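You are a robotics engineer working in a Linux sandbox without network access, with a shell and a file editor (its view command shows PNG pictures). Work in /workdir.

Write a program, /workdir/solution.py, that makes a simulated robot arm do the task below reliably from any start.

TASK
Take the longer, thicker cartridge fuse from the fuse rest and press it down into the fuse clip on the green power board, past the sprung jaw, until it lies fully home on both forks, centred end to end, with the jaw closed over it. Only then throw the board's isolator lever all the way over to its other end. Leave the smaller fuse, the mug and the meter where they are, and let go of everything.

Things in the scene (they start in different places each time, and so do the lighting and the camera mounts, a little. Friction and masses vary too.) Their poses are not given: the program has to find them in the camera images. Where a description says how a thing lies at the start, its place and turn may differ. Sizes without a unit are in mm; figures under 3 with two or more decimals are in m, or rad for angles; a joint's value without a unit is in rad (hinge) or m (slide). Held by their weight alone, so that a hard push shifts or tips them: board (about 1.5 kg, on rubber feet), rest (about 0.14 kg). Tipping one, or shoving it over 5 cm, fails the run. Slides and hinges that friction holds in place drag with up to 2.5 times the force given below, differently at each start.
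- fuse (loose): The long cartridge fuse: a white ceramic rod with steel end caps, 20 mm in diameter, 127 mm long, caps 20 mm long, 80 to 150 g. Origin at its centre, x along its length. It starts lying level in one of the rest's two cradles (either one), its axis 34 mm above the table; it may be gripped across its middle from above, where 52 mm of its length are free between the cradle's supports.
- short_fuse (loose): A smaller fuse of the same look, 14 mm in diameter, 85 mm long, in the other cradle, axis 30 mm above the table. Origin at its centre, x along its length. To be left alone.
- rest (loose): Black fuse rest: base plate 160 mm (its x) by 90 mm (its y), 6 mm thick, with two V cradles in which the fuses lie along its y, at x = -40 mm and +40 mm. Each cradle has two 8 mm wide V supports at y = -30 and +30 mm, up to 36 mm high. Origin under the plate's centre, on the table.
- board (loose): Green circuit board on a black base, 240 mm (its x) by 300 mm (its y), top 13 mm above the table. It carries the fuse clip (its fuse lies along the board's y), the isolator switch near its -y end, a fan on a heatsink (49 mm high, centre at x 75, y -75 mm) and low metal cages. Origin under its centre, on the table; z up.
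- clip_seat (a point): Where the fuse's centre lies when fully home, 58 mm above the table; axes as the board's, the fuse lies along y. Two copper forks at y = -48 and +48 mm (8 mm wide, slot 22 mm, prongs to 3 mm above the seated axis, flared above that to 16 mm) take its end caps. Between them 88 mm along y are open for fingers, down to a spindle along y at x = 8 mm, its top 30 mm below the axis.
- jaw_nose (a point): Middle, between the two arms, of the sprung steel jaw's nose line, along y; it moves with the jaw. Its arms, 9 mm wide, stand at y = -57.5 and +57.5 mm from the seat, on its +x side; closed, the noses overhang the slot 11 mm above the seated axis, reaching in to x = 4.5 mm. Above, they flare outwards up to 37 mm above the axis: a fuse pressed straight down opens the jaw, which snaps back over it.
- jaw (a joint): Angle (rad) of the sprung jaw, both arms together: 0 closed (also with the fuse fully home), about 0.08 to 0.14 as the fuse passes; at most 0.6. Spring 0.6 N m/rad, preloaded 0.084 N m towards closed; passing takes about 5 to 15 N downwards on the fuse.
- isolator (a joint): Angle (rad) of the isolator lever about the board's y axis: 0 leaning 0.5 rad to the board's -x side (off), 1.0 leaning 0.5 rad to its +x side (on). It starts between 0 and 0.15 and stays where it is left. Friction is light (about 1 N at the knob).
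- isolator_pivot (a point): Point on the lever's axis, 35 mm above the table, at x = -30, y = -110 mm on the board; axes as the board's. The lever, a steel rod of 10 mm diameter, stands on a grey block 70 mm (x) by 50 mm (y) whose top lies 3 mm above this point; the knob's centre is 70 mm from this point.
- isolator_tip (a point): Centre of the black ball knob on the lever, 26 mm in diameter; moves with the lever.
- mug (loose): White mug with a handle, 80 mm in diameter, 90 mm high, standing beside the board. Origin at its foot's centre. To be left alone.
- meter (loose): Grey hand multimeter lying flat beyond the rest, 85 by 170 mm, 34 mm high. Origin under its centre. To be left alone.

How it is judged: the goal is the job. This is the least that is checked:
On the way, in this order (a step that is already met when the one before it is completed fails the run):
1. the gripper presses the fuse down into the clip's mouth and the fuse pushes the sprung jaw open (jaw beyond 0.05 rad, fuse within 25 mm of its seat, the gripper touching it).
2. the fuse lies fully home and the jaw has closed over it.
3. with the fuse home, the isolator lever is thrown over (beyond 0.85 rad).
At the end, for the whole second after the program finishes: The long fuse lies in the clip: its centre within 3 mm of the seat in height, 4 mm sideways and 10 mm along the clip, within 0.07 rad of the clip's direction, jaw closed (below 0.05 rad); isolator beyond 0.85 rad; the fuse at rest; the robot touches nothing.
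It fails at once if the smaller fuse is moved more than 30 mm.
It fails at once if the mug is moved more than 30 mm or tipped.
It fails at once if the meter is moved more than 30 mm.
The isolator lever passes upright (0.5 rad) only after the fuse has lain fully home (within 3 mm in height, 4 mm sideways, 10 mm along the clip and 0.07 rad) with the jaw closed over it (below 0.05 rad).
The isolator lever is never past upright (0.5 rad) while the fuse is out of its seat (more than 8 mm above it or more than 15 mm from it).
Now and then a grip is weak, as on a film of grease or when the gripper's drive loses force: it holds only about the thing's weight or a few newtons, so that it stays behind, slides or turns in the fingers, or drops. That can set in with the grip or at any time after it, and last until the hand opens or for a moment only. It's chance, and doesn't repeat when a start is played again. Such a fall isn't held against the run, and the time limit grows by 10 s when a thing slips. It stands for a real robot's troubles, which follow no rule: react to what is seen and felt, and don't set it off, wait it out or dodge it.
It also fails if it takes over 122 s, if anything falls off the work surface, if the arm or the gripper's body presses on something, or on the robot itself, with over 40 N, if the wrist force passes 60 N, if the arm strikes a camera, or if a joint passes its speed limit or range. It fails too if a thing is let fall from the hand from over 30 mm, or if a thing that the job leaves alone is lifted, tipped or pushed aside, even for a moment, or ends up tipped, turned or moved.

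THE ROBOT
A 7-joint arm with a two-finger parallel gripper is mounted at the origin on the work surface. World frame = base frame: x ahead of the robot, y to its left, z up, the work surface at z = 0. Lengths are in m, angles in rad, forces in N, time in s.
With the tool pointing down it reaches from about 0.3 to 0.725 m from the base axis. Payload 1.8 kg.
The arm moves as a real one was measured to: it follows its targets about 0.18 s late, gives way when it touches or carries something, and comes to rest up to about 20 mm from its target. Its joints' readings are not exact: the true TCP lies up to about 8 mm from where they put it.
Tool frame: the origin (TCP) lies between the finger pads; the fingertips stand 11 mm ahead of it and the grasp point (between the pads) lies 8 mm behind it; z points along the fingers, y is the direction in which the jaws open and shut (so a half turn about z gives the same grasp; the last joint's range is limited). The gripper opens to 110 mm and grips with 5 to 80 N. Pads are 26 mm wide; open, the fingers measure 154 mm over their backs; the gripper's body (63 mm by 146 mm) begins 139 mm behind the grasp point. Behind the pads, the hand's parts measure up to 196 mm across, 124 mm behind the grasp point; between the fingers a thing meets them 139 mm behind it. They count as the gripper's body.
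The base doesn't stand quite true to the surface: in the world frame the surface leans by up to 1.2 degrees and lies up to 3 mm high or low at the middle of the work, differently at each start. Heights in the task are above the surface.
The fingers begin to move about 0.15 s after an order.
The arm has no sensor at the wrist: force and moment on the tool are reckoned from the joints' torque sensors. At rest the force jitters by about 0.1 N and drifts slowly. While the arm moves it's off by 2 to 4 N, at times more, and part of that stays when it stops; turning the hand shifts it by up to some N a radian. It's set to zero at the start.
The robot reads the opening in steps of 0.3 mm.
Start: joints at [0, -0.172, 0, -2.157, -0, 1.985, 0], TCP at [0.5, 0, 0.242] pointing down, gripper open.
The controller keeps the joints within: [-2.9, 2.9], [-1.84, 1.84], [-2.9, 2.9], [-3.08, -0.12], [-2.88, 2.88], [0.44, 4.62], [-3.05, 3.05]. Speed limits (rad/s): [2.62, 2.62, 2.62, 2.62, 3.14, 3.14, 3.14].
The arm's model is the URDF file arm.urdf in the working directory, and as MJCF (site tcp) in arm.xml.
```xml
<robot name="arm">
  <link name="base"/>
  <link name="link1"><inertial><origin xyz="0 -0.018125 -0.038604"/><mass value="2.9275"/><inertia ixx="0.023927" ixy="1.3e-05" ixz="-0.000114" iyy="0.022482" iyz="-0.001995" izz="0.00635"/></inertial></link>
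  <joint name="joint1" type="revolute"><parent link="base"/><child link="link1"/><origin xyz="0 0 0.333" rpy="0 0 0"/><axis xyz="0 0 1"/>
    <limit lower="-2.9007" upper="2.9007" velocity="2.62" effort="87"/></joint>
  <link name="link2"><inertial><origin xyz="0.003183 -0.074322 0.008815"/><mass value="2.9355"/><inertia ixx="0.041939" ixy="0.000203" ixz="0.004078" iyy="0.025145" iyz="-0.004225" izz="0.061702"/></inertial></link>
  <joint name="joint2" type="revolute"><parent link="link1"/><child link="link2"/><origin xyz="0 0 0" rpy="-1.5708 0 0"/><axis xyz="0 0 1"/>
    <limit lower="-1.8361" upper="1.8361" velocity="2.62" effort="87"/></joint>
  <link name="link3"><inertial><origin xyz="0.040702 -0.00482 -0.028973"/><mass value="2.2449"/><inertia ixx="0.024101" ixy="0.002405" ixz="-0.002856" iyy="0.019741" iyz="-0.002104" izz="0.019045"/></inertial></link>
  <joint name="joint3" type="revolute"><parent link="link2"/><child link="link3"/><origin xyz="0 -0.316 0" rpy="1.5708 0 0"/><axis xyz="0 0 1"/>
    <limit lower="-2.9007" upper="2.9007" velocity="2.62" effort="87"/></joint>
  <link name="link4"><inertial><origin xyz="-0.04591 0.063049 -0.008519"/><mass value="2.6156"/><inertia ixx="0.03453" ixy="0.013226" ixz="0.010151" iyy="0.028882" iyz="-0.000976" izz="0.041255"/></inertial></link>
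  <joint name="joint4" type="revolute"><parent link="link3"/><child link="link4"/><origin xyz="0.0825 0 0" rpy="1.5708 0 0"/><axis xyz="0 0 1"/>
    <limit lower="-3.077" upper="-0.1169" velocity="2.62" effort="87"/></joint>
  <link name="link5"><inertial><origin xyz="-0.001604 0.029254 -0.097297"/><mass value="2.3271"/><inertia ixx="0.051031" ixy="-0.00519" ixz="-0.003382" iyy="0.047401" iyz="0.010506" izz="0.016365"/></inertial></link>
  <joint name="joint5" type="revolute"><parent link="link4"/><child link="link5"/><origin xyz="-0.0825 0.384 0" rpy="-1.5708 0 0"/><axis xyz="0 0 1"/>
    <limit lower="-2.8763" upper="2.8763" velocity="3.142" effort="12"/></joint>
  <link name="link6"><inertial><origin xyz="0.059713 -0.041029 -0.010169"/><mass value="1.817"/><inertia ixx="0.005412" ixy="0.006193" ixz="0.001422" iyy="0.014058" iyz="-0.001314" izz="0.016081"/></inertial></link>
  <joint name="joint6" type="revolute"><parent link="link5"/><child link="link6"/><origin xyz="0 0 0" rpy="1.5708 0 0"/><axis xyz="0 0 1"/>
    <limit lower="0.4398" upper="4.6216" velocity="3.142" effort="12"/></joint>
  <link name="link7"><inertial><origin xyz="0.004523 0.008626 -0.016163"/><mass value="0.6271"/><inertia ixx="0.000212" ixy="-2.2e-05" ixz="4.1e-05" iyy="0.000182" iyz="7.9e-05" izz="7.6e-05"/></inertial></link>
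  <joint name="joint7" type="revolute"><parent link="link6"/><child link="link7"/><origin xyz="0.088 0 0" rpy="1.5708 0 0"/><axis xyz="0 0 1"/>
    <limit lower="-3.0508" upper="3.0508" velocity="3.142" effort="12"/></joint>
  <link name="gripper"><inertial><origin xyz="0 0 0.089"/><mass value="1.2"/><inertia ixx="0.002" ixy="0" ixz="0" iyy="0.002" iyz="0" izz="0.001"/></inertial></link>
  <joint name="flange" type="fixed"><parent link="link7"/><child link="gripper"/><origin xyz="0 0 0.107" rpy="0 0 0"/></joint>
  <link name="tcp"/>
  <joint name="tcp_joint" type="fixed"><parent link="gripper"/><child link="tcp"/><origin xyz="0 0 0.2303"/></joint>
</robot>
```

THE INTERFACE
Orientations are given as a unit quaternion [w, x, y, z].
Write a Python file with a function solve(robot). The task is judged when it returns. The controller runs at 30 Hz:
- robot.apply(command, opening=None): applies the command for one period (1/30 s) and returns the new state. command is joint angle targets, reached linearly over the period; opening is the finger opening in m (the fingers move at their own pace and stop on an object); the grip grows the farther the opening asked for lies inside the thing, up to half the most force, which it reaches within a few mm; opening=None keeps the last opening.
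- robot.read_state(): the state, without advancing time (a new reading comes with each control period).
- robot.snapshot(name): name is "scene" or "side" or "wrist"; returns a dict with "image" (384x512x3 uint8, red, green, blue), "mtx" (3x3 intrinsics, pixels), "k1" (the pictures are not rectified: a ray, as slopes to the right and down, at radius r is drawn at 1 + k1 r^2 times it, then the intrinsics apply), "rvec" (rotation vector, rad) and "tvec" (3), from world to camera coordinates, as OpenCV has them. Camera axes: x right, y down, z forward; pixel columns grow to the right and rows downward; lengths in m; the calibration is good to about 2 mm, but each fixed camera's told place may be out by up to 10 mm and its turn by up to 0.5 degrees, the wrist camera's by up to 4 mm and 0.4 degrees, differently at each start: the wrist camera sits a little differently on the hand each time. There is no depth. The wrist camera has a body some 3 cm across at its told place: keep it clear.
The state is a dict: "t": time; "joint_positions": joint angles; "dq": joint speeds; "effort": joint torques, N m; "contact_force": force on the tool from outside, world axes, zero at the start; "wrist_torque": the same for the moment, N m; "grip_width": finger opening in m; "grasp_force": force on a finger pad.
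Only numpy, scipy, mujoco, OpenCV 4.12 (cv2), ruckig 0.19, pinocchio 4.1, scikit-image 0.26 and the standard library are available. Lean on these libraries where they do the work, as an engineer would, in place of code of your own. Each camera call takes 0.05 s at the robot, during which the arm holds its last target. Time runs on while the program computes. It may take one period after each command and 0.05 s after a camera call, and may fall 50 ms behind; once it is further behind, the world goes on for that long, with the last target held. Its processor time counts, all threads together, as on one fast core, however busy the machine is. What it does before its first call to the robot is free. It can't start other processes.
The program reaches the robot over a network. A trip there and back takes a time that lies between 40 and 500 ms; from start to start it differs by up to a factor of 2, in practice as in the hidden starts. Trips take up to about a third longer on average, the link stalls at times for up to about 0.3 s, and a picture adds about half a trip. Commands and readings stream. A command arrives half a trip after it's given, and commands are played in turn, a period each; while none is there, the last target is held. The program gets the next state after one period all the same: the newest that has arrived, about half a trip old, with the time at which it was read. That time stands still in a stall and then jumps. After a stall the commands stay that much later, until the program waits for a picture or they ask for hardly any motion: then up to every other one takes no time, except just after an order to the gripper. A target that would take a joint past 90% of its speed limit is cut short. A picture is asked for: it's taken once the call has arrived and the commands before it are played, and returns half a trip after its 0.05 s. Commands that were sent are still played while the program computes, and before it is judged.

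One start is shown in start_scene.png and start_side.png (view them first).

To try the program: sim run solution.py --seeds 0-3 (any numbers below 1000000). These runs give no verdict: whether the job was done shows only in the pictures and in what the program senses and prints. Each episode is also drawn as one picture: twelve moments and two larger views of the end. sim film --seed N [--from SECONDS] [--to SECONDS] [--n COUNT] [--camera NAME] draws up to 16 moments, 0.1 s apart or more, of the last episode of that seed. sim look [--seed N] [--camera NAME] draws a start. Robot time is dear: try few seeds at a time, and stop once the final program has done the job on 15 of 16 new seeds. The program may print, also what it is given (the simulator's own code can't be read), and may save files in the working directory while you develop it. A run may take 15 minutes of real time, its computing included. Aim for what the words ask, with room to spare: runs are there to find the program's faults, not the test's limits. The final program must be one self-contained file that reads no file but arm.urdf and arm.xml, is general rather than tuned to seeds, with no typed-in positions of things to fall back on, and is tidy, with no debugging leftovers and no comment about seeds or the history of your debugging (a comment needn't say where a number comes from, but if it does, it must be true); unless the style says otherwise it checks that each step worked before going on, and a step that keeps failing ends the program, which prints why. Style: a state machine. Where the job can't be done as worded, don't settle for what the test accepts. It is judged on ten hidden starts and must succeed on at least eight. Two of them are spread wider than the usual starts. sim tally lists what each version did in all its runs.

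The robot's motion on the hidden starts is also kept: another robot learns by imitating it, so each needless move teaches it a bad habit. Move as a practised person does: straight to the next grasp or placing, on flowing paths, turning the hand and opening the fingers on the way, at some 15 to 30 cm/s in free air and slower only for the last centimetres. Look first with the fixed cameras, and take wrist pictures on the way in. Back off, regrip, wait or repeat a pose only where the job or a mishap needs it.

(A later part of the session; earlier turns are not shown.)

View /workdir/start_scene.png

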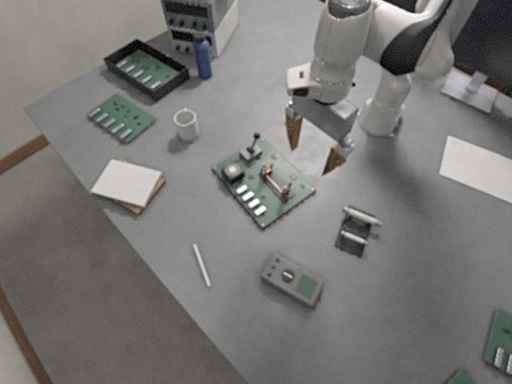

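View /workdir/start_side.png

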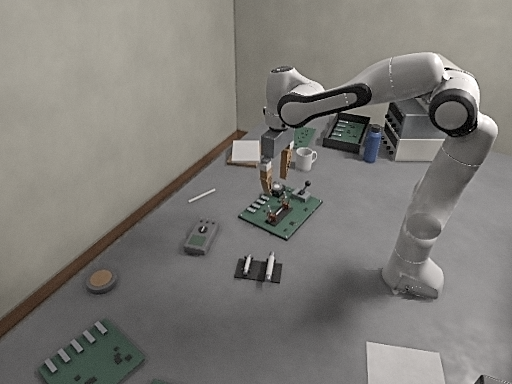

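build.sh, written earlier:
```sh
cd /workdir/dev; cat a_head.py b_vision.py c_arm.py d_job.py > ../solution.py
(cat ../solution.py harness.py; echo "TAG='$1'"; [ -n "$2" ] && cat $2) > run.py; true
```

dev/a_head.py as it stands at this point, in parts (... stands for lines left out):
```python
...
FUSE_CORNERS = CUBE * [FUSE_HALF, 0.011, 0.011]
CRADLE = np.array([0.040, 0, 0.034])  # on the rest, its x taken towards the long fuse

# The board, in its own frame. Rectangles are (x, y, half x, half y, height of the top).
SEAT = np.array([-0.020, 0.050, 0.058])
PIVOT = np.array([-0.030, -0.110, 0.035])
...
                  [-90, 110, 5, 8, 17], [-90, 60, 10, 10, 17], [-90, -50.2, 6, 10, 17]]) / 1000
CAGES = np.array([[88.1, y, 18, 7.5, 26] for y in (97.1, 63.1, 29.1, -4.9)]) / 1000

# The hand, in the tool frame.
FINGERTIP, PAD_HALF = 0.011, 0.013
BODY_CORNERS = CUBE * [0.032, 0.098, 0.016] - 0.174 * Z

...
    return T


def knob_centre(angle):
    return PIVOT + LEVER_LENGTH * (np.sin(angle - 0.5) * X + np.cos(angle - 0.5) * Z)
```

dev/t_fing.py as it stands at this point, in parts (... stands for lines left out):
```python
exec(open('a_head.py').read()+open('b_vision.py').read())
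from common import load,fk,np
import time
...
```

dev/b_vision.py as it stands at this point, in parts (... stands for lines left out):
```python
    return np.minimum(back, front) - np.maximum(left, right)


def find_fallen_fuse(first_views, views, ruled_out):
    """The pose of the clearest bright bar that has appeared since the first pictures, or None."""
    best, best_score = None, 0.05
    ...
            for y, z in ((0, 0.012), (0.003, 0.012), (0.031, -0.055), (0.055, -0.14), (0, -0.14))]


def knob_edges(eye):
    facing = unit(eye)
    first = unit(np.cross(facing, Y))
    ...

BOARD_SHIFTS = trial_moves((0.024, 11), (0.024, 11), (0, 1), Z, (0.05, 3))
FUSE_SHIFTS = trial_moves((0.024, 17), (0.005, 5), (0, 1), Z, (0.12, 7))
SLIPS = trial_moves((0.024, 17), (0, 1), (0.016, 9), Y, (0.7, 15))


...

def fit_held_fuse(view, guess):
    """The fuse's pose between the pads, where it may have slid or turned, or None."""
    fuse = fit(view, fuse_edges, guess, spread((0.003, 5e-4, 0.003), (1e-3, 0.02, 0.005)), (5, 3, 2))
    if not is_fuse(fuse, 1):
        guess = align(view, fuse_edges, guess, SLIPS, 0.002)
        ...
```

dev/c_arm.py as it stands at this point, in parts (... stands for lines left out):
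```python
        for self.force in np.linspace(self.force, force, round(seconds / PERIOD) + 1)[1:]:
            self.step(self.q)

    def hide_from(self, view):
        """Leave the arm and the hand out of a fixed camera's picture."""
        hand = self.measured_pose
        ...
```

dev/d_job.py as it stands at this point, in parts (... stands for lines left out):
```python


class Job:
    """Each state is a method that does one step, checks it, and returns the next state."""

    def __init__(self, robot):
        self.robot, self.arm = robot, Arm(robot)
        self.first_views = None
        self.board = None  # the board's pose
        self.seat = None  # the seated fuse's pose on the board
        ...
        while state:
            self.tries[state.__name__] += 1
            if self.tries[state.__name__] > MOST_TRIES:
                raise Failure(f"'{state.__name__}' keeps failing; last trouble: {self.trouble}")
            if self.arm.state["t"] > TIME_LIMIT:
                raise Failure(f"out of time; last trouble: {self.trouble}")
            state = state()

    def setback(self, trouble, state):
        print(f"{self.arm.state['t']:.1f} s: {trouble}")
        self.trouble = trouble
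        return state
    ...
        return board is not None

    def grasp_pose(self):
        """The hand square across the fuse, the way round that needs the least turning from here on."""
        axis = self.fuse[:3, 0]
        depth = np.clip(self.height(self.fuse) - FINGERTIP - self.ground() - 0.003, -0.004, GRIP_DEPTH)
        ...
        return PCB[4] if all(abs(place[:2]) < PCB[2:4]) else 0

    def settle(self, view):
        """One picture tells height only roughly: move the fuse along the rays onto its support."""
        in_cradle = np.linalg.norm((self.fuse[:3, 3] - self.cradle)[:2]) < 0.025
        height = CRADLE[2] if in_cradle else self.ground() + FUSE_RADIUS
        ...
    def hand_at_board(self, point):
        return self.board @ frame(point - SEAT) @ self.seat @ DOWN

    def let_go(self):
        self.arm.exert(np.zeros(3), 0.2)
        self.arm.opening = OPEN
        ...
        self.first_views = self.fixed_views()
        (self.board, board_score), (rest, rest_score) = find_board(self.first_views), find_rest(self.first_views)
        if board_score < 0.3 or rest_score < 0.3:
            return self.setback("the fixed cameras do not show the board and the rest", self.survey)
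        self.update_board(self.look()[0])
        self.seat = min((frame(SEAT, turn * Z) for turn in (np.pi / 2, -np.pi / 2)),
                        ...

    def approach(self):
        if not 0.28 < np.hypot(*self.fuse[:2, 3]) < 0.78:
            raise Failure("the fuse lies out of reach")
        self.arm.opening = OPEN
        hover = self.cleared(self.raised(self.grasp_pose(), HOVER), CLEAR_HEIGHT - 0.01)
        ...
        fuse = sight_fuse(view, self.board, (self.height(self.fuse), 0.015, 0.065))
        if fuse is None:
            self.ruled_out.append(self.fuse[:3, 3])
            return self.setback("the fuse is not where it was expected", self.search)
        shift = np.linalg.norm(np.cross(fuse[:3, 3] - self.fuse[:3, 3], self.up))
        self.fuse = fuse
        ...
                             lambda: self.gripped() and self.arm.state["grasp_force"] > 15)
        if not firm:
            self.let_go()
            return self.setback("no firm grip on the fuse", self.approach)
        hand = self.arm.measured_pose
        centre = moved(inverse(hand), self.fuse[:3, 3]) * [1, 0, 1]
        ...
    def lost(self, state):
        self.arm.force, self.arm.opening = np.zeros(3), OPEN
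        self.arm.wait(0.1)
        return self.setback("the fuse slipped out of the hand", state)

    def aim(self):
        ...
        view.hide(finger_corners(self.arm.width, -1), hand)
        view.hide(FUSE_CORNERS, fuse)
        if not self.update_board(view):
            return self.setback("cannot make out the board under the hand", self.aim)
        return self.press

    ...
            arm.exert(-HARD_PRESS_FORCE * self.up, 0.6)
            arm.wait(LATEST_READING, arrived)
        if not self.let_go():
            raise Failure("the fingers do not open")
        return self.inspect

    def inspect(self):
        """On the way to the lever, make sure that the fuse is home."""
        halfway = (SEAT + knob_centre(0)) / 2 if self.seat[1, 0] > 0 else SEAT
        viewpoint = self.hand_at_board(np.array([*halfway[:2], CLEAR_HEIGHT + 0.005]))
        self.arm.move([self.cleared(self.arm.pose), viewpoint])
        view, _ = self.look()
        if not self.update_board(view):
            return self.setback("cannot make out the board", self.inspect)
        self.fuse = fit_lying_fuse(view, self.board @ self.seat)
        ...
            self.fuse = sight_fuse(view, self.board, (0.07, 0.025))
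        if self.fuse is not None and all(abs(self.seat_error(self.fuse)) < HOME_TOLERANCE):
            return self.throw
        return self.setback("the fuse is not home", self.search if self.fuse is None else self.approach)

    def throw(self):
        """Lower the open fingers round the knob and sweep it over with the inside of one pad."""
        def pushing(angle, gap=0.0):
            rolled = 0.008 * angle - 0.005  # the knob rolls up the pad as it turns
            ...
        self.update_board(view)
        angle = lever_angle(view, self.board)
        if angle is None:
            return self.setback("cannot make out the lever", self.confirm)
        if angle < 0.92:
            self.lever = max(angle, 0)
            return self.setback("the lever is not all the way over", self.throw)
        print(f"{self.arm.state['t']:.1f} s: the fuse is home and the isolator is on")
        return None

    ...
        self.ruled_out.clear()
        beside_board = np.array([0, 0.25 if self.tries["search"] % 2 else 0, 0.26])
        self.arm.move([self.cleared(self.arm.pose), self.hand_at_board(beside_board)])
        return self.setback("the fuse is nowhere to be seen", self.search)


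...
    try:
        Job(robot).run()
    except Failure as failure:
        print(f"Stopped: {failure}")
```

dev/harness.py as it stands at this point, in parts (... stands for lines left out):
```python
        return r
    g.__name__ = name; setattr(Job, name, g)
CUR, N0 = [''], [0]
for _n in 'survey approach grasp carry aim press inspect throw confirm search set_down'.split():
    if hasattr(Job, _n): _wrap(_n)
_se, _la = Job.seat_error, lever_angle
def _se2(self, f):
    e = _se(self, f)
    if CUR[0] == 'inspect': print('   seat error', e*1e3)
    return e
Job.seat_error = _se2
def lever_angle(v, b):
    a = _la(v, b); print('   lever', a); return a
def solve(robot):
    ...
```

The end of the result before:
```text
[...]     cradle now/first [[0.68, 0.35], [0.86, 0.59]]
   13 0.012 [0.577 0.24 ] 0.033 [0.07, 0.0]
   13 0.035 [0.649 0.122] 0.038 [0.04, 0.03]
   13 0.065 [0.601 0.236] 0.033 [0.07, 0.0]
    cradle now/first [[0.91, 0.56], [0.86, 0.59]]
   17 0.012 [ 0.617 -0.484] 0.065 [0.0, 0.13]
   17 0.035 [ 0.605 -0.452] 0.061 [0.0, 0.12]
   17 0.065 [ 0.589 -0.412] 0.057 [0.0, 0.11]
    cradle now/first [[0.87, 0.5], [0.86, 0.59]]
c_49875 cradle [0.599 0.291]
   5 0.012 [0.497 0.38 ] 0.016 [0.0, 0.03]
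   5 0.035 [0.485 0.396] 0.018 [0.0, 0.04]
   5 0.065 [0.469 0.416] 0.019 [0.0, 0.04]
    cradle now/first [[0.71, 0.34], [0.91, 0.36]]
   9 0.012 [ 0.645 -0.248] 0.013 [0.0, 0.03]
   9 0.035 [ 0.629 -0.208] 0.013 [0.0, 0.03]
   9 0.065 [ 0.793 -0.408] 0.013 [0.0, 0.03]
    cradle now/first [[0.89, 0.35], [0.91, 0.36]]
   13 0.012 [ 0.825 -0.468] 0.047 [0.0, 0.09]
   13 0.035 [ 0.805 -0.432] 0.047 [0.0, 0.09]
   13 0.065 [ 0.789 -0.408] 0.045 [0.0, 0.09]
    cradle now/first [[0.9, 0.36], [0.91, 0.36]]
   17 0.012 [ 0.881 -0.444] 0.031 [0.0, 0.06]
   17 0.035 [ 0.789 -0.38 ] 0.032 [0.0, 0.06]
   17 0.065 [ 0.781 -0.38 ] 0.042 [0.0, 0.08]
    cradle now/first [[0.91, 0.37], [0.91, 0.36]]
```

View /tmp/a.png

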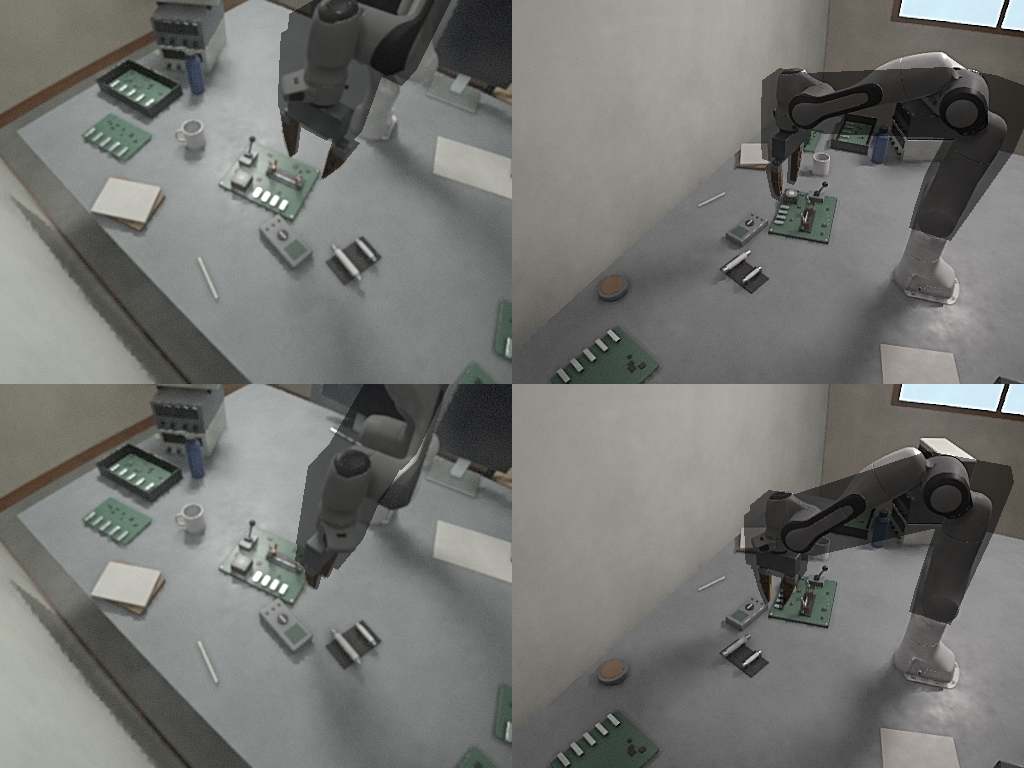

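```bash
cd /workdir/dev; python - <<'E'
s=open('a_head.py').read()
a=s.index("CRADLE =");b=s.index("# The board, in its own")
s=s[:a]+'''
# The rest, its x taken towards the long fuse. Rectangles are (x, y, half x, half y, top's height).
CRADLE = np.array([0.040, 0, 0.034])
PLATE = np.array([0, 0, 80, 45, 6]) / 1000
ON_PLATE = np.array([[-40, 0, 8, 48, 37]]  # the small fuse, then the supports
                    + [[x, y, 17, 5, 36] for x in (-40, 40) for y in (-30, 30)]) / 1000

'''+s[b:]
s=s.replace("# The board, in its own frame. Rectangles are (x, y, half x, half y, height of the top).","# The board, in its own frame.")
s=s.replace('''
# The hand, in''','''FITTINGS = np.array([[-20, -3, 22, 10, 95], [-20, 103, 22, 10, 95], [-12, 50, 4, 60, 28],
                     [-50, -110, 28, 13, 110]]) / 1000  # the clip's ends, its spindle, the lever
CLEARING = np.array([-0.080, 0.050, 0.023])  # where a fuse can lie beside the clip

# The hand, in''')
s=s.replace('''def knob_centre''','''def skyline(points, pose, rects):
    """The height of a thing's highest rectangle under each point, or 0."""
    local = moved(inverse(pose), points)[..., None, :2]
    return ((abs(local - rects[:, :2]) < rects[:, 2:4]).all(axis=-1) * rects[:, 4]).max(axis=-1)


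def knob_centre''')
open('a_head.py','w').write(s)

s=open('b_vision.py').read()
a=s.index("def find_fallen_fuse");b=s.index("def edge(")
s=s[:a]+'''def find_fallen_fuse(first_views, views, cradle):
    """The clearest bright bar that is in the cradle, or new since the first pictures, or None."""
    in_cradle = np.linalg.norm(BARS.grid[..., :2] - cradle[:2], axis=2) < 0.025
    best, best_score = None, 0.1
    for height in (0.012, 0.035, 0.065):
        scores = []
        for first, view in zip(first_views, views):
            plan = BARS.plan(view, LIGHT, height, np.nan)
            bright = bar_scores(np.nan_to_num(plan, nan=1))
            new = bar_scores(np.nan_to_num(plan - BARS.plan(first, LIGHT, height, np.nan)))
            scores.append(np.where(in_cradle, bright, np.minimum(bright, new)).clip(0))
        pose, score = BARS.agreed(scores)
        if score > best_score:
            best, best_score = pose @ frame(height * Z), score
    return best


'''+s[b:]
s=s.replace("(0, 1), (0.016, 9), Y, (0.7, 15))","(0, 1), (0.008, 5), Y, (0.4, 9))")
s=s.replace("spread((0.003, 5e-4, 0.003), (1e-3, 0.02, 0.005))","spread((0.003, 5e-4, 0.001), (1e-3, 0.015, 0.005))")
s=s.replace('''def knob_edges''','''def finger_outsides(width):
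    """Points on the tips and backs of both fingers, with a little room to spare."""
    return np.array([[x, sign * (width / 2 + y), FINGERTIP - z]
                     for x in np.linspace(-1, 1, 5) * (PAD_HALF + 0.002) for sign in (-1, 1)
                     for z in (0, 0.01, 0.02, 0.04, 0.07) for y in (0, 0.003 + 0.43 * z)])


def knob_edges''')
open('b_vision.py','w').write(s)

s=open('c_arm.py').read()
s=s.replace('''    def hide_from(''','''    def relax(self):
        """Stop pushing, and stay where the arm has got to."""
        self.q = self.q_before = self.joints()
        self.force = np.zeros(3)

    def hide_from(''')
open('c_arm.py','w').write(s)
E
cat > d_job.py <<'E'

# --------------------------------------------------------------------------------------------- job

OPEN, NARROW, SNUG, SQUEEZE = 0.056, 0.034, 0.027, 0.008  # finger openings
GRIP_DEPTH = 0.006  # of the fuse's axis behind the TCP
FUSE_WEIGHT = 1.1
HOVER = 0.095  # height over a lying fuse from which it is sighted
CLEAR_HEIGHT = 0.14  # at which the TCP passes over everything on the table
OVER_SEAT = 0.070  # height of the carried fuse over its seat
MOUTH = 0.028  # height over the seat from which the fuse may touch the clip
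PRESS_FORCE, HARD_PRESS_FORCE = 12.0, 24.0
PULL_FORCE = 9.0  # too little to lift the board
OVERTRAVEL = 0.009  # past the lever's end stop; the soft arm makes a few newtons of it
HOME_TOLERANCE = np.array([0.007, 0.003, 0.0055, 0.035])  # see Job.seat_error
LATEST_READING = 1.2  # a command shows in the readings after this long at the latest
MOST_TRIES, TIME_LIMIT = 8, 115


class Failure(Exception):
    """The job cannot go on."""


class Job:
    """Each state is a method that does one step, checks it, and returns the next state.

    Normally:  survey, approach, grasp, carry, aim, press, inspect, throw, confirm.
    After a slip:  search, lay_down, unseat.
    """

    def __init__(self, robot):
        self.robot, self.arm = robot, Arm(robot)
        self.first_views = None
        self.board = self.rest = None  # their poses
        self.seat = None  # the seated fuse's pose on the board
        self.fuse = None  # the fuse's pose where it lies
        self.held = None  # the fuse's pose in the hand
        self.pressed = False  # whether the hand has pressed the fuse into the clip
        self.blocked = 0  # how often the fingers have landed on something unseen
        self.lever = 0.0  # the angle from which the lever is pushed
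        self.tries = Counter()
        self.trouble = "none"

    def run(self):
        state = self.survey
        while state:
            self.tries[state.__name__] += 1
            if self.tries[state.__name__] > MOST_TRIES:
                raise Failure(f"'{state.__name__}' keeps failing; last trouble: {self.trouble}")
            if self.arm.state["t"] > TIME_LIMIT:
                raise Failure(f"out of time; last trouble: {self.trouble}")
            state = state()

    def setback(self, trouble, state):
        print(f"{self.arm.state['t']:.1f} s: {trouble}")
        self.trouble = trouble
        return state

    # Places

    @property
    def up(self):
        return self.board[:3, 2]

    def height(self, pose):
        return moved(inverse(self.board), pose[:3, 3])[2]

    def raised(self, pose, by):
        return frame(by * self.up) @ pose

    def cleared(self, pose, height=CLEAR_HEIGHT):
        return self.raised(pose, max(height - self.height(pose), 0))

    def on_board(self, point):
        """The pose of a fuse that lies at this point of the board, parallel to the clip."""
        return self.board @ frame(point - SEAT) @ self.seat

    def seat_error(self):
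        """The fuse's offset along, across and above its seat, and the sine of its slew."""
        local = inverse(self.on_board(SEAT)) @ self.fuse
        return abs(np.array([*local[:3, 3], local[1, 0]]))

    def in_clip(self):
        along, across, above, slew = self.seat_error()
        return across < 0.01 and slew < 0.15 and above < (MOUTH if along < 0.006 else 0.01)

    def in_cradle(self):
        return np.linalg.norm((self.fuse[:3, 3] - moved(self.rest, CRADLE))[:2]) < 0.012

    def across_fuse(self):
        """The hand square across the fuse, the way round that needs the least turning from here on."""
        yaws = [coordinates(pose)[3] for pose in (self.arm.pose, self.on_board(SEAT) @ DOWN)]
        hands = [upright(self.fuse[:3, 3], sign * self.fuse[:3, 0], self.up) @ DOWN @ frame(GRIP_DEPTH * Z)
                 for sign in (1, -1)]
        return min(hands, key=lambda hand: (wrist_turn(hand) > 2.8, abs(coordinates(hand)[3] - yaws) @ [1, 1.5]))

    def overlap(self, hand, width):
        """How much higher the fingers would have to be to clear the table, the board and the rest."""
        points = moved(hand, finger_outsides(width))
        tops = np.maximum(skyline(points, self.board, np.vstack([PCB, BLOCKS, CAGES, FITTINGS])),
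                          skyline(points, self.rest, np.vstack([PLATE, ON_PLATE])))
        return max(0, (tops + 0.003 - moved(inverse(self.board), points)[:, 2]).max())

    def plan_grasp(self):
        """The hand's pose and opening: central and wide, unless the fuse lies close to something."""
        central, options = self.across_fuse(), []
        for width, along, side in product((OPEN, NARROW, SNUG)[min(self.blocked, 2):],
                                          (0, -0.01, 0.01, -0.02, 0.02), (0, -1, 1)):
            aside = side * (width / 2 - FUSE_RADIUS - 0.002)
            hand = central @ frame((along, aside, 0))
            lift = max(self.overlap(hand, width), self.overlap(hand, 2 * FUSE_RADIUS))
            cost = (lift + self.overlap(hand, 2 * FUSE_RADIUS)
                    + 0.1 * (abs(along) + abs(aside)) + 0.03 * (OPEN - width))
            options.append((cost, lift, hand, width))
        _, lift, hand, width = min(options, key=lambda option: option[0])
        if lift > 0.03:
            raise Failure("there is no room for the fingers where the fuse lies")
        return self.raised(hand, min(lift, GRIP_DEPTH + 0.004)), width

    # Senses

    def gripped(self):
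        return 0.013 < self.arm.width < 0.021

    def short_of(self, pose):
        """How far the hand still is above a pose."""
        return self.height(self.arm.measured_pose) - self.height(pose)

    def fixed_views(self):
        views = [View(self.robot.snapshot(name)) for name in ("scene", "side")]
        for view in views:
            self.arm.hide_from(view)
        return views

    def look(self):
        """A wrist picture on which neither finger counts."""
        view, hand = self.arm.look()
        view.hide(finger_corners(self.arm.width, -1), hand)
        return view

    def update_board(self, view):
        board = fit_board(view, self.board)
        if board is not None:
            self.board = board
        return board is not None

    def update_rest(self):
        """Place the rest exactly, by the fuse that still lies in its cradle."""
        side = np.cross(self.fuse[:3, 0], self.up)
        side *= np.sign(side @ (self.fuse[:3, 3] - self.rest[:3, 3]))
        self.rest = upright(self.fuse[:3, 3], side, self.up) @ frame(-CRADLE)

    def settle(self, view, height):
        """One picture tells height only roughly: move the fuse along the rays onto its support."""
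        if self.height(self.fuse) < height + 0.008:
            eye = view.eye(self.board)
            rays = moved(inverse(self.board) @ self.fuse, [-CERAMIC_HALF * X, CERAMIC_HALF * X]) - eye
            back, front = eye + rays * (height - eye[2]) / rays[:, 2:]
            self.fuse = self.board @ upright((back + front) / 2, front - back, Z)

    def resting_height(self):
        """The height of the fuse's axis if it lies on what is under it."""
        if self.in_cradle() or not self.tries["grasp"]:
            return CRADLE[2]
        ceramic = moved(self.fuse, np.outer([-0.02, 0, 0.02], X))
        return FUSE_RADIUS + np.median(np.maximum(skyline(ceramic, self.board, PCB[None]),
                                                  skyline(ceramic, self.rest, PLATE[None])))

    # The fingers

    def let_go(self):
        self.arm.exert(np.zeros(3), 0.2)
        self.arm.opening = OPEN if self.in_the_open else NARROW
        if not self.arm.wait(LATEST_READING + 0.5, lambda: self.arm.width > 0.026):
            raise Failure("the fingers do not open")

    def lost(self, state):
        self.arm.force, self.arm.opening = np.zeros(3), OPEN
        if state != self.approach:
            self.arm.wait(0.4)  # the fingers clear the wrist camera's view
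        return self.setback("the fuse slipped out of the hand", state)

    # States

    def survey(self):
        """Find the board and the rest without moving."""
        self.first_views = self.fixed_views()
        self.board, board_score = find_board(self.first_views)
        self.rest, rest_score = find_rest(self.first_views)
        if board_score < 0.3 or rest_score < 0.3:
            return self.setback("the fixed cameras do not show the board and the rest", self.survey)
        self.update_board(self.look())
        self.rest = self.raised(self.rest, -self.height(self.rest))
        self.fuse = self.rest @ frame(CRADLE, np.pi / 2 * Z)
        self.seat = frame(SEAT, np.pi / 2 * Z)
        if wrist_turn(self.on_board(PIVOT) @ DOWN) > 2.8:
            self.seat = frame(SEAT, -np.pi / 2 * Z)
        return self.approach

    def approach(self):
        """Move over the fuse and sight it with the wrist camera."""
        if not 0.27 < np.hypot(*self.fuse[:2, 3]) < 0.78:
            raise Failure("the fuse lies out of reach")
        self.arm.opening = OPEN
        lowest = CLEAR_HEIGHT - 0.01 + 0.015 * (self.tries["search"] % 3)  # a new view after a search
        hover = self.cleared(self.raised(self.across_fuse(), HOVER), lowest)
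        self.arm.move([self.cleared(self.arm.pose, lowest), hover])
        view = self.look()
        if skyline(self.fuse[:3, 3], self.board, PCB[None]):
            self.update_board(view)
        fuse = sight_fuse(view, self.board, (self.height(self.fuse), 0.015, 0.065))
        if fuse is None:
            return self.setback("the fuse is not where it was expected", self.search)
        shift = np.linalg.norm(np.cross(fuse[:3, 3] - self.fuse[:3, 3], self.up))
        self.fuse = fuse
        self.settle(view, self.resting_height())
        if not self.tries["grasp"]:
            self.update_rest()
        if shift > (0.035 if self.in_cradle() else 0.012):  # seen at a slant, or still rolling
            return self.approach
        return self.grasp

    def grasp(self):
        arm = self.arm
        expected = self.in_cradle() or self.in_clip()
        hand, arm.opening = (self.across_fuse(), OPEN) if expected else self.plan_grasp()
        arm.move([self.raised(hand, 0.05), hand], NEAR_SPEED, 0.012)
        if not expected and not arm.wait(LATEST_READING, lambda: self.short_of(hand) < 0.013):
            self.blocked += 1
            return self.setback("the fingers landed on something", self.approach)
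        arm.opening = SQUEEZE
        if not arm.wait(LATEST_READING + 0.6, lambda: self.gripped() and arm.state["grasp_force"] > 15
                        and self.short_of(hand) < 0.007):
            self.let_go(OPEN if expected else NARROW)
            return self.setback("no firm grip on the fuse", self.approach)
        self.held = frame(moved(inverse(arm.measured_pose), self.fuse[:3, 3]) * [1, 0, 1]) @ DOWN
        if not self.in_clip():
            return self.carry
        return self.press if self.pressed or self.seat_error()[2] > 0.012 else self.unseat

    def carry(self):
        """Lift the fuse and bring it over the clip."""
        arm, last_held = self.arm, self.arm.measured_pose

        def slipped():
            nonlocal last_held
            if self.gripped():
                last_held = arm.measured_pose
            return not self.gripped()

        self.pressed = False
        arm.force = FUSE_WEIGHT * Z
        over_clip = self.raised(self.on_board(SEAT) @ inverse(self.held), OVER_SEAT)
        if arm.move([self.cleared(arm.pose), over_clip], rounding=0.035 if self.in_cradle() else 0.015,
                    abort=slipped):
            return self.aim
        left_behind = np.linalg.norm(last_held[:3, 3] - self.fuse[:3, 3]) < 0.05
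        return self.lost(self.approach if left_behind else self.search)

    def aim(self):
        """Measure the held fuse and the board in one picture."""
        view, hand = self.arm.look()
        if not self.gripped():
            return self.lost(self.search)
        fuse = fit_held_fuse(view, hand @ self.held)
        view.hide(finger_corners(self.arm.width, -1), hand)
        view.hide(FUSE_CORNERS, hand @ self.held if fuse is None else fuse)
        if not self.update_board(view):
            return self.setback("cannot make out the board under the hand", self.aim)
        if fuse is None:
            return self.setback("the fuse has turned in the hand", self.lay_down)
        self.held = inverse(hand) @ fuse
        return self.press

    def press(self):
        """Lower the fuse past the jaw, press until it bears on the forks, and let go."""
        arm, home = self.arm, self.on_board(SEAT) @ inverse(self.held)
        before = np.array(arm.state["contact_force"])

        def bottomed():
            bearing = (arm.state["contact_force"] - before) @ self.up > PRESS_FORCE / 2
            slid_through = self.short_of(home) < -0.008
            return slid_through or bearing and self.short_of(home) < 0.004

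        lined_up = self.raised(home, min(MOUTH + 0.012, self.height(arm.pose) - self.height(home)))
        if not arm.move([lined_up, home], NEAR_SPEED, 0.008, (MOUTH, 0.045), lambda: not self.gripped()):
            return self.lost(self.inspect)
        for force, seconds in ((PRESS_FORCE, 0.3), (HARD_PRESS_FORCE, 0.6)):
            arm.exert(-force * self.up, seconds)
            if arm.wait(LATEST_READING, bottomed):
                break
        self.pressed = self.pressed or self.gripped()
        self.let_go(OPEN)
        return self.inspect

    def inspect(self):
        """On the way to the lever, make sure that the fuse is home."""
        place = (SEAT + knob_centre(0)) / 2 if self.seat[1, 0] > 0 else SEAT
        viewpoint = self.cleared(self.on_board(place) @ DOWN, CLEAR_HEIGHT + 0.005)
        self.arm.move([self.cleared(self.arm.pose), viewpoint])
        view = self.look()
        if not self.update_board(view):
            return self.setback("cannot make out the board", self.inspect)
        self.fuse = fit_lying_fuse(view, self.on_board(SEAT))
        if self.fuse is None:
            self.fuse = sight_fuse(view, self.board, (0.07, 0.025))
        if self.fuse is None:
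            return self.setback("the fuse is not in the clip", self.search)
        if not all(self.seat_error() < HOME_TOLERANCE):
            return self.setback("the fuse is not home", self.grasp if self.in_clip() else self.approach)
        return self.throw if self.pressed else self.setback("the fuse fell into the clip", self.grasp)

    def throw(self):
        """Lower the open fingers round the knob and sweep it over with the inside of one pad."""
        def pushing(angle, gap=0.0):
            aside = OPEN / 2 - KNOB_RADIUS - gap
            rolled = 0.008 * angle - 0.005  # the pad rises with the knob's side as that turns
            return self.on_board(knob_centre(angle) + aside * X + rolled * Z) @ DOWN

        start, free = pushing(self.lever, 0.012), pushing(1, 0.008)
        sweep = [pushing(angle) for angle in np.linspace(self.lever, 1, 6)[1:-1]]
        self.arm.move([self.raised(start, 0.035), start, *sweep, pushing(1, -OVERTRAVEL)], NEAR_SPEED,
                      0.007, (0.03 + (1 - self.lever) * LEVER_LENGTH, 0.09))
        self.arm.move([self.raised(free, 0.008), self.cleared(free, CLEAR_HEIGHT + 0.005)], NEAR_SPEED, 0.008)
        return self.confirm

    def confirm(self):
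        view = self.look()
        self.update_board(view)
        angle = lever_angle(view, self.board)
        if angle is None:
            return self.setback("cannot make out the lever", self.confirm)
        if angle < 0.92:
            self.lever = max(angle, 0)
            return self.setback("the lever is not all the way over", self.throw)
        print(f"{self.arm.state['t']:.1f} s: the fuse is home and the isolator is on")
        return None

    def search(self):
        """Find a lost fuse: under the hand, else with the fixed cameras, else from higher up."""
        self.fuse = sight_fuse(self.look(), self.board, (0.015, 0.065))
        if self.fuse is None:
            self.fuse = find_fallen_fuse(self.first_views, self.fixed_views(), moved(self.rest, CRADLE))
        if self.fuse is not None:
            return self.approach
        lookout = self.on_board(SEAT) @ DOWN
        if self.tries["search"] % 2 == 0:
            lookout[:2, 3] = (self.board[:2, 3] + self.rest[:2, 3]) / 2
        self.arm.move([self.cleared(self.arm.pose), self.cleared(lookout, 0.25)])
        return self.setback("the fuse is nowhere to be seen", self.search)

    def lay_down(self):
        """Press a fuse that hangs askew flat onto the board, to grip it afresh."""
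        self.fuse = self.on_board(CLEARING)
        hand = self.fuse @ DOWN @ frame(-0.003 * Z)
        self.arm.move([self.cleared(hand), hand], NEAR_SPEED, 0.01, (0.05, 0.05))
        self.arm.exert(-PRESS_FORCE / 2 * self.up, 0.3)
        self.arm.wait(LATEST_READING, lambda: self.short_of(hand) < 0.003)
        self.let_go(NARROW)
        return self.approach

    def unseat(self):
        """A fuse that fell in by itself has not been pressed in: draw it back over the jaw first."""
        start = self.arm.measured_pose
        self.arm.exert(PULL_FORCE * self.up, 0.5)
        if not self.arm.wait(LATEST_READING, lambda: self.short_of(start) > 0.010):
            print("the jaw keeps hold of the fuse; pressing it where it is")
        self.arm.relax()
        return self.press


def solve(robot):
    try:
        Job(robot).run()
    except Failure as failure:
        print(f"Stopped: {failure}")
E
python - <<'E'
s=open('d_job.py').read()
s=s.replace("def let_go(self):","def let_go(self, opening):").replace("OPEN if self.in_the_open else NARROW","opening")
open('d_job.py','w').write(s)
s=open('harness.py').read()
s=s.replace("search set_down","search lay_down unseat").replace("def _se2(self, f):\n    e = _se(self, f)","def _se2(self):\n    e = _se(self)")
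s=s.replace("def lever_angle(v","""_pg = Job.plan_grasp
def _pg2(self):
    h, w = _pg(self); print('   plan', (inverse(h) @ self.fuse)[:3, 3]*1e3, w); return h, w
Job.plan_grasp = _pg2
def lever_angle(v""")
open('harness.py','w').write(s)
E
cat > faults.py <<'E'
LEFT = [None]
def fault(a, o):
    state, tick, n, loose = PLAN[int(round(SHOTS[0][2]['tvec'][0]*1e5))]
    if LEFT[0] is None and CUR[0] == state and len(LOG) - N0[0] >= tick: LEFT[0] = n
    if LEFT[0] and o == SQUEEZE:
        LEFT[0] -= 1; return loose
    if LEFT[0]: LEFT[0] = 0
    return o
PLAN = {48056: ('carry', 0, 10, .0225), 50576: ('press', 0, 8, .0225), 52436: ('press', 16, 8, .0225), 45039: ('carry', 18, 8, .0215), 48370: ('carry', 47, 6, .0225), 49520: ('press', 22, 200, .0202)}
E
sh build.sh g faults.py; cd ..; sim run dev/run.py --seeds 8-13 > /tmp/out; grep -vE "^    (survey|throw|confirm)|drawn|printed" /tmp/out | cut -c1-120; grep drawn /tmp/out
```

```text
seed 8: ran (28.02 s, 0.24 s of it while the program computed)
  peaks (forces smoothed over 0.04 s; joint_speed as a share of its limit): {'wrist_N': 28.1, 'joint_speed': 0.3}
    approach   2.2-  4.9 err [0.3 0.  0.3] [-0.2 -0.2 -0.5] fuse [578.5 239.7  38.6] h 34.0
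    grasp      4.9-  6.9 err [0.  0.  0.4] [-0.4 -0.4 -0.3] held [-0.   0.  -6.4] [0. 0.]
    8.2 s: the fuse slipped out of the hand
    carry      6.9-  8.2 err [66.4 15.5 15. ] [-4.5  4.3 86.1]
    approach   8.2-  9.9 err [0.6 0.3 0.2] [-1.2  0.4 -0.1] fuse [578.9 239.5  38.6] h 34.0
    grasp      9.9- 12.1 err [0.2 0.1 0.3] [-0.5 -0.1 -0.3] held [-0.2  0.  -6.3] [0. 0.]
    carry     12.1- 14.4 err [66.4 45.3 -3.9] [  2.7   0.6 109.7]
    aim       14.4- 15.3 err [ 0.4 -1.7 -0.1] [ 3.9  0.3 -1. ] held [-0.1  0.4 -6. ] [-0.9 -1.8] board [ 472.5 -143.6   
    press     15.3- 20.0 err [ 0.3 -0.1  0.6] [-1.5 -3.1 -2.7]
       seat error [1.2 0.3 1.4 1.9]
    inspect   20.0- 22.2 err [ 0.1 -1.3  0.8] [ 4.7  1.4 -0.3] board [ 472.1 -143.6    0.4] [  0.3   3.6 202.1]
       lever 0.9999999999999994
    26.4 s: the fuse is home and the isolator is on
    log g_48056
seed 9: ran (23.01 s, 0.33 s of it while the program computed)
  peaks (forces smoothed over 0.04 s; joint_speed as a share of its limit): {'wrist_N': 10.13, 'joint_speed': 0.34}
    approach   2.6-  5.7 err [ 0.2 -0.7  0.5] [ 2.8 -0.5 -0.8] fuse [476.3 269.1  31. ] h 34.0
    grasp      5.7-  7.9 err [ 0.2 -0.8  0.7] [ 2.  -0.8 -1.5] held [-0.2  0.  -6.7] [0. 0.]
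    carry      7.9- 10.1 err [89.5 -5.2 -4.5] [  3.3  -0.1 -69.9]
    aim       10.1- 11.0 err [-0.3 -1.   0.9] [ 3.6 -0.3 -0.3] held [-0.1 -0.2 -7. ] [-2.  2.] board [ 588.2 -103.2   -0
    press     11.0- 14.7 err [-0.8  1.5 11.1] [-4.7 -1.1  0.3]
       seat error [0.5 0.3 0.8 1.8]
    inspect   14.7- 16.9 err [ 0.  -0.9  0.8] [ 3.5  0.5 -0.3] board [ 588.3 -103.1    0.3] [ -8.5  16.3 194.3]
       lever 1.0199999999999994
    21.3 s: the fuse is home and the isolator is on
    log g_49520
seed 10: ran (28.21 s, 0.39 s of it while the program computed)
  peaks (forces smoothed over 0.04 s; joint_speed as a share of its limit): {'wrist_N': 14.99, 'joint_speed': 0.41}
    approach   2.1-  4.7 err [-0.  -0.2  0.3] [ 1.  -0.6 -1.4] fuse [525.7 128.9  36.6] h 34.0
    grasp      4.7-  6.9 err [-0.6 -0.3  0.6] [ 0.6 -0.7  0. ] held [ 0.6  0.  -6.6] [0. 0.]
    carry      6.9-  8.9 err [ 45.6 -47.9  -5.6] [ -1.3   0.  -37.7]
    aim        8.9-  9.7 err [-0.7 -0.1  0.5] [ 1.  -0.6  0.2] held [ 0.9 -0.3 -7. ] [-0.6 -2.3] board [ 686.5 -157.6   
    11.5 s: the fuse slipped out of the hand
    press      9.7- 11.5 err [ -0.5   1.6 -12.8] [-4.2 -0.8 -0. ]
       seat error [1.4 0.5 3.2 0.1]
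    13.6 s: the fuse fell into the clip
    inspect   11.5- 13.6 err [-1.  -0.7 -0. ] [ 2.4 -2.  -0.3] board [ 686.1 -157.6   -1.3] [   2.     6.7 -244.5]
    grasp     13.6- 15.9 err [-0.3  0.1  0.5] [ 0.5 -0.6 -0.1] held [ 0.3  0.  -6.5] [0. 0.]
    the jaw keeps hold of the fuse; pressing it where it is
    unseat    15.9- 17.7 err [0. 0. 0.] [0. 0. 0.]
    press     17.7- 20.2 err [-0.5  0.1  8.6] [1.  0.  0.4]
       seat error [1.  0.4 2.7 1.7]
    inspect   20.2- 22.4 err [-0.  -0.6 -0. ] [2.3 1.4 0.6] board [ 686.1 -157.6   -1.2] [   0.9    6.5 -244.7]
       lever 1.0099999999999993
    26.6 s: the fuse is home and the isolator is on
    log g_50576
seed 11: ran (40.09 s, 2.98 s of it while the program computed)
  peaks (forces smoothed over 0.04 s; joint_speed as a share of its limit): {'wrist_N': 2.54, 'joint_speed': 0.26}
    approach   1.6-  4.5 err [ 0.6  0.3 -0.2] [-2.   1.1 -1.5] fuse [365.9 290.7  28.5] h 34.0
    grasp      4.5-  6.5 err [ 0.5  0.  -0. ] [-2.3  1.2 -1. ] held [-0.5  0.  -6. ] [0. 0.]
    carry      6.5-  8.8 err [ 43.7 -28.5  -3.9] [-1.6  0.2 10.2]
    10.0 s: the fuse slipped out of the hand
    aim        8.8- 10.0 err [-0.1  0.7 -1.6] [-1.2 -0.2  0.1] held [-0.5  0.  -6. ] [0. 0.] board [ 462.7 -108.8   -3.6
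    13.4 s: the fuse is nowhere to be seen
    search    10.0- 13.4 err [ 0.3  1.3 30.8] [-1.4  0.   0.2]
    16.9 s: the fuse is nowhere to be seen
    search    13.4- 16.9 err [-25.9  15.6  -0.3] [-1.1  1.  -0.6]
    20.5 s: the fuse is nowhere to be seen
    search    16.9- 20.5 err [ 39.2 -22.6  -0.2] [ 0.5 -0.2  0.5]
    24.0 s: the fuse is nowhere to be seen
    search    20.5- 24.0 err [-28.8  17.2  -0.5] [-1.3  1.1 -0.7]
    27.5 s: the fuse is nowhere to be seen
    search    24.0- 27.5 err [ 49.  -28.4  -0.3] [ 0.2 -0.3  0.7]
    31.3 s: the fuse is nowhere to be seen
    search    27.5- 31.3 err [-31.4  18.4  -0.5] [-1.4  1.  -0.9]
    34.7 s: the fuse is nowhere to be seen
    search    31.3- 34.7 err [ 43.6 -24.9   0.4] [ 2.1 -0.2  2.6]
    38.3 s: the fuse is nowhere to be seen
    search    34.7- 38.3 err [-39.7  23.4  -0.5] [-1.1  1.1 -0.8]
    Stopped: 'search' keeps failing; last trouble: the fuse is nowhere to be seen
    log g_48370
seed 12: ran (25.42 s, 0.24 s of it while the program computed)
  peaks (forces smoothed over 0.04 s; joint_speed as a share of its limit): {'wrist_N': 30.79, 'joint_speed': 0.23}
    approach   2.3-  5.5 err [ 0.3 -0.   0.2] [-0.1 -0.5 -0.6] fuse [403.  288.4  31.6] h 34.0
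    grasp      5.5-  7.6 err [ 0.6 -0.7  0.4] [-1.3 -0.3 -1.4] held [-0.6  0.  -6.4] [0. 0.]
    carry      7.6- 10.2 err [ 89.3 -73.9  -5.9] [ -1.4   0.  -55.8]
    aim       10.2- 11.2 err [-0.6 -0.3  0.8] [ 1.7 -0.3  0.4] held [-1.   0.4 -5.9] [-2.  -1.8] board [ 621.9 -179.2   
    press     11.2- 17.1 err [-0.3  0.6 -9.2] [-4.2 -0.7  0.1]
       seat error [0.4 0.1 1.7 1.2]
    inspect   17.1- 19.5 err [-0.4 -1.1 -0. ] [ 2.9 -0.   0.4] board [ 621.7 -179.     1.8] [  -6.9  -13.7 -224.2]
       lever 1.0199999999999994
    23.8 s: the fuse is home and the isolator is on
    log g_52436
seed 13: ran (15.96 s, 0.53 s of it while the program computed)
  peaks (forces smoothed over 0.04 s; joint_speed as a share of its limit): {'wrist_N': 2.33, 'joint_speed': 0.21}
    approach   1.6-  4.4 err [0.6 0.1 0.1] [-1.4  0.4 -0.7] fuse [463.9 355.   39.3] h 34.0
    grasp      4.4-  6.4 err [0.1 0.4 0.4] [-1.4  0.4 -0.3] held [-0.1  0.  -6.4] [0. 0.]
    8.6 s: the fuse slipped out of the hand
    carry      6.4-  8.6 err [ 3.7 -0.8 -2.7] [-3.   0.8  0.5]
    search     8.6-  9.2 err [-0.1  0.3  0.5] [ 1.1 -1.1 -0.3]
    approach   9.2- 12.8 err [0.7 0.2 0.1] [-1.4  0.4 -0.5] fuse [523.2 305.6  20.5] h 16.0
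    approach  12.8- 14.4 err [ 1.3  0.9 -0. ] [-1.1  0.6  2.3] fuse [523.1 305.6  20.5] h 16.0
    Stopped: there is no room for the fingers where the fuse lies
    log g_45039
6 run
seed 8 drawn, picture: /workdir/pics/film_38_8.png
seed 9 drawn, picture: /workdir/pics/film_38_9.png
seed 10 drawn, picture: /workdir/pics/film_38_10.png
seed 11 drawn, picture: /workdir/pics/film_38_11.png
seed 12 drawn, picture: /workdir/pics/film_38_12.png
seed 13 drawn, picture: /workdir/pics/film_38_13.png
```

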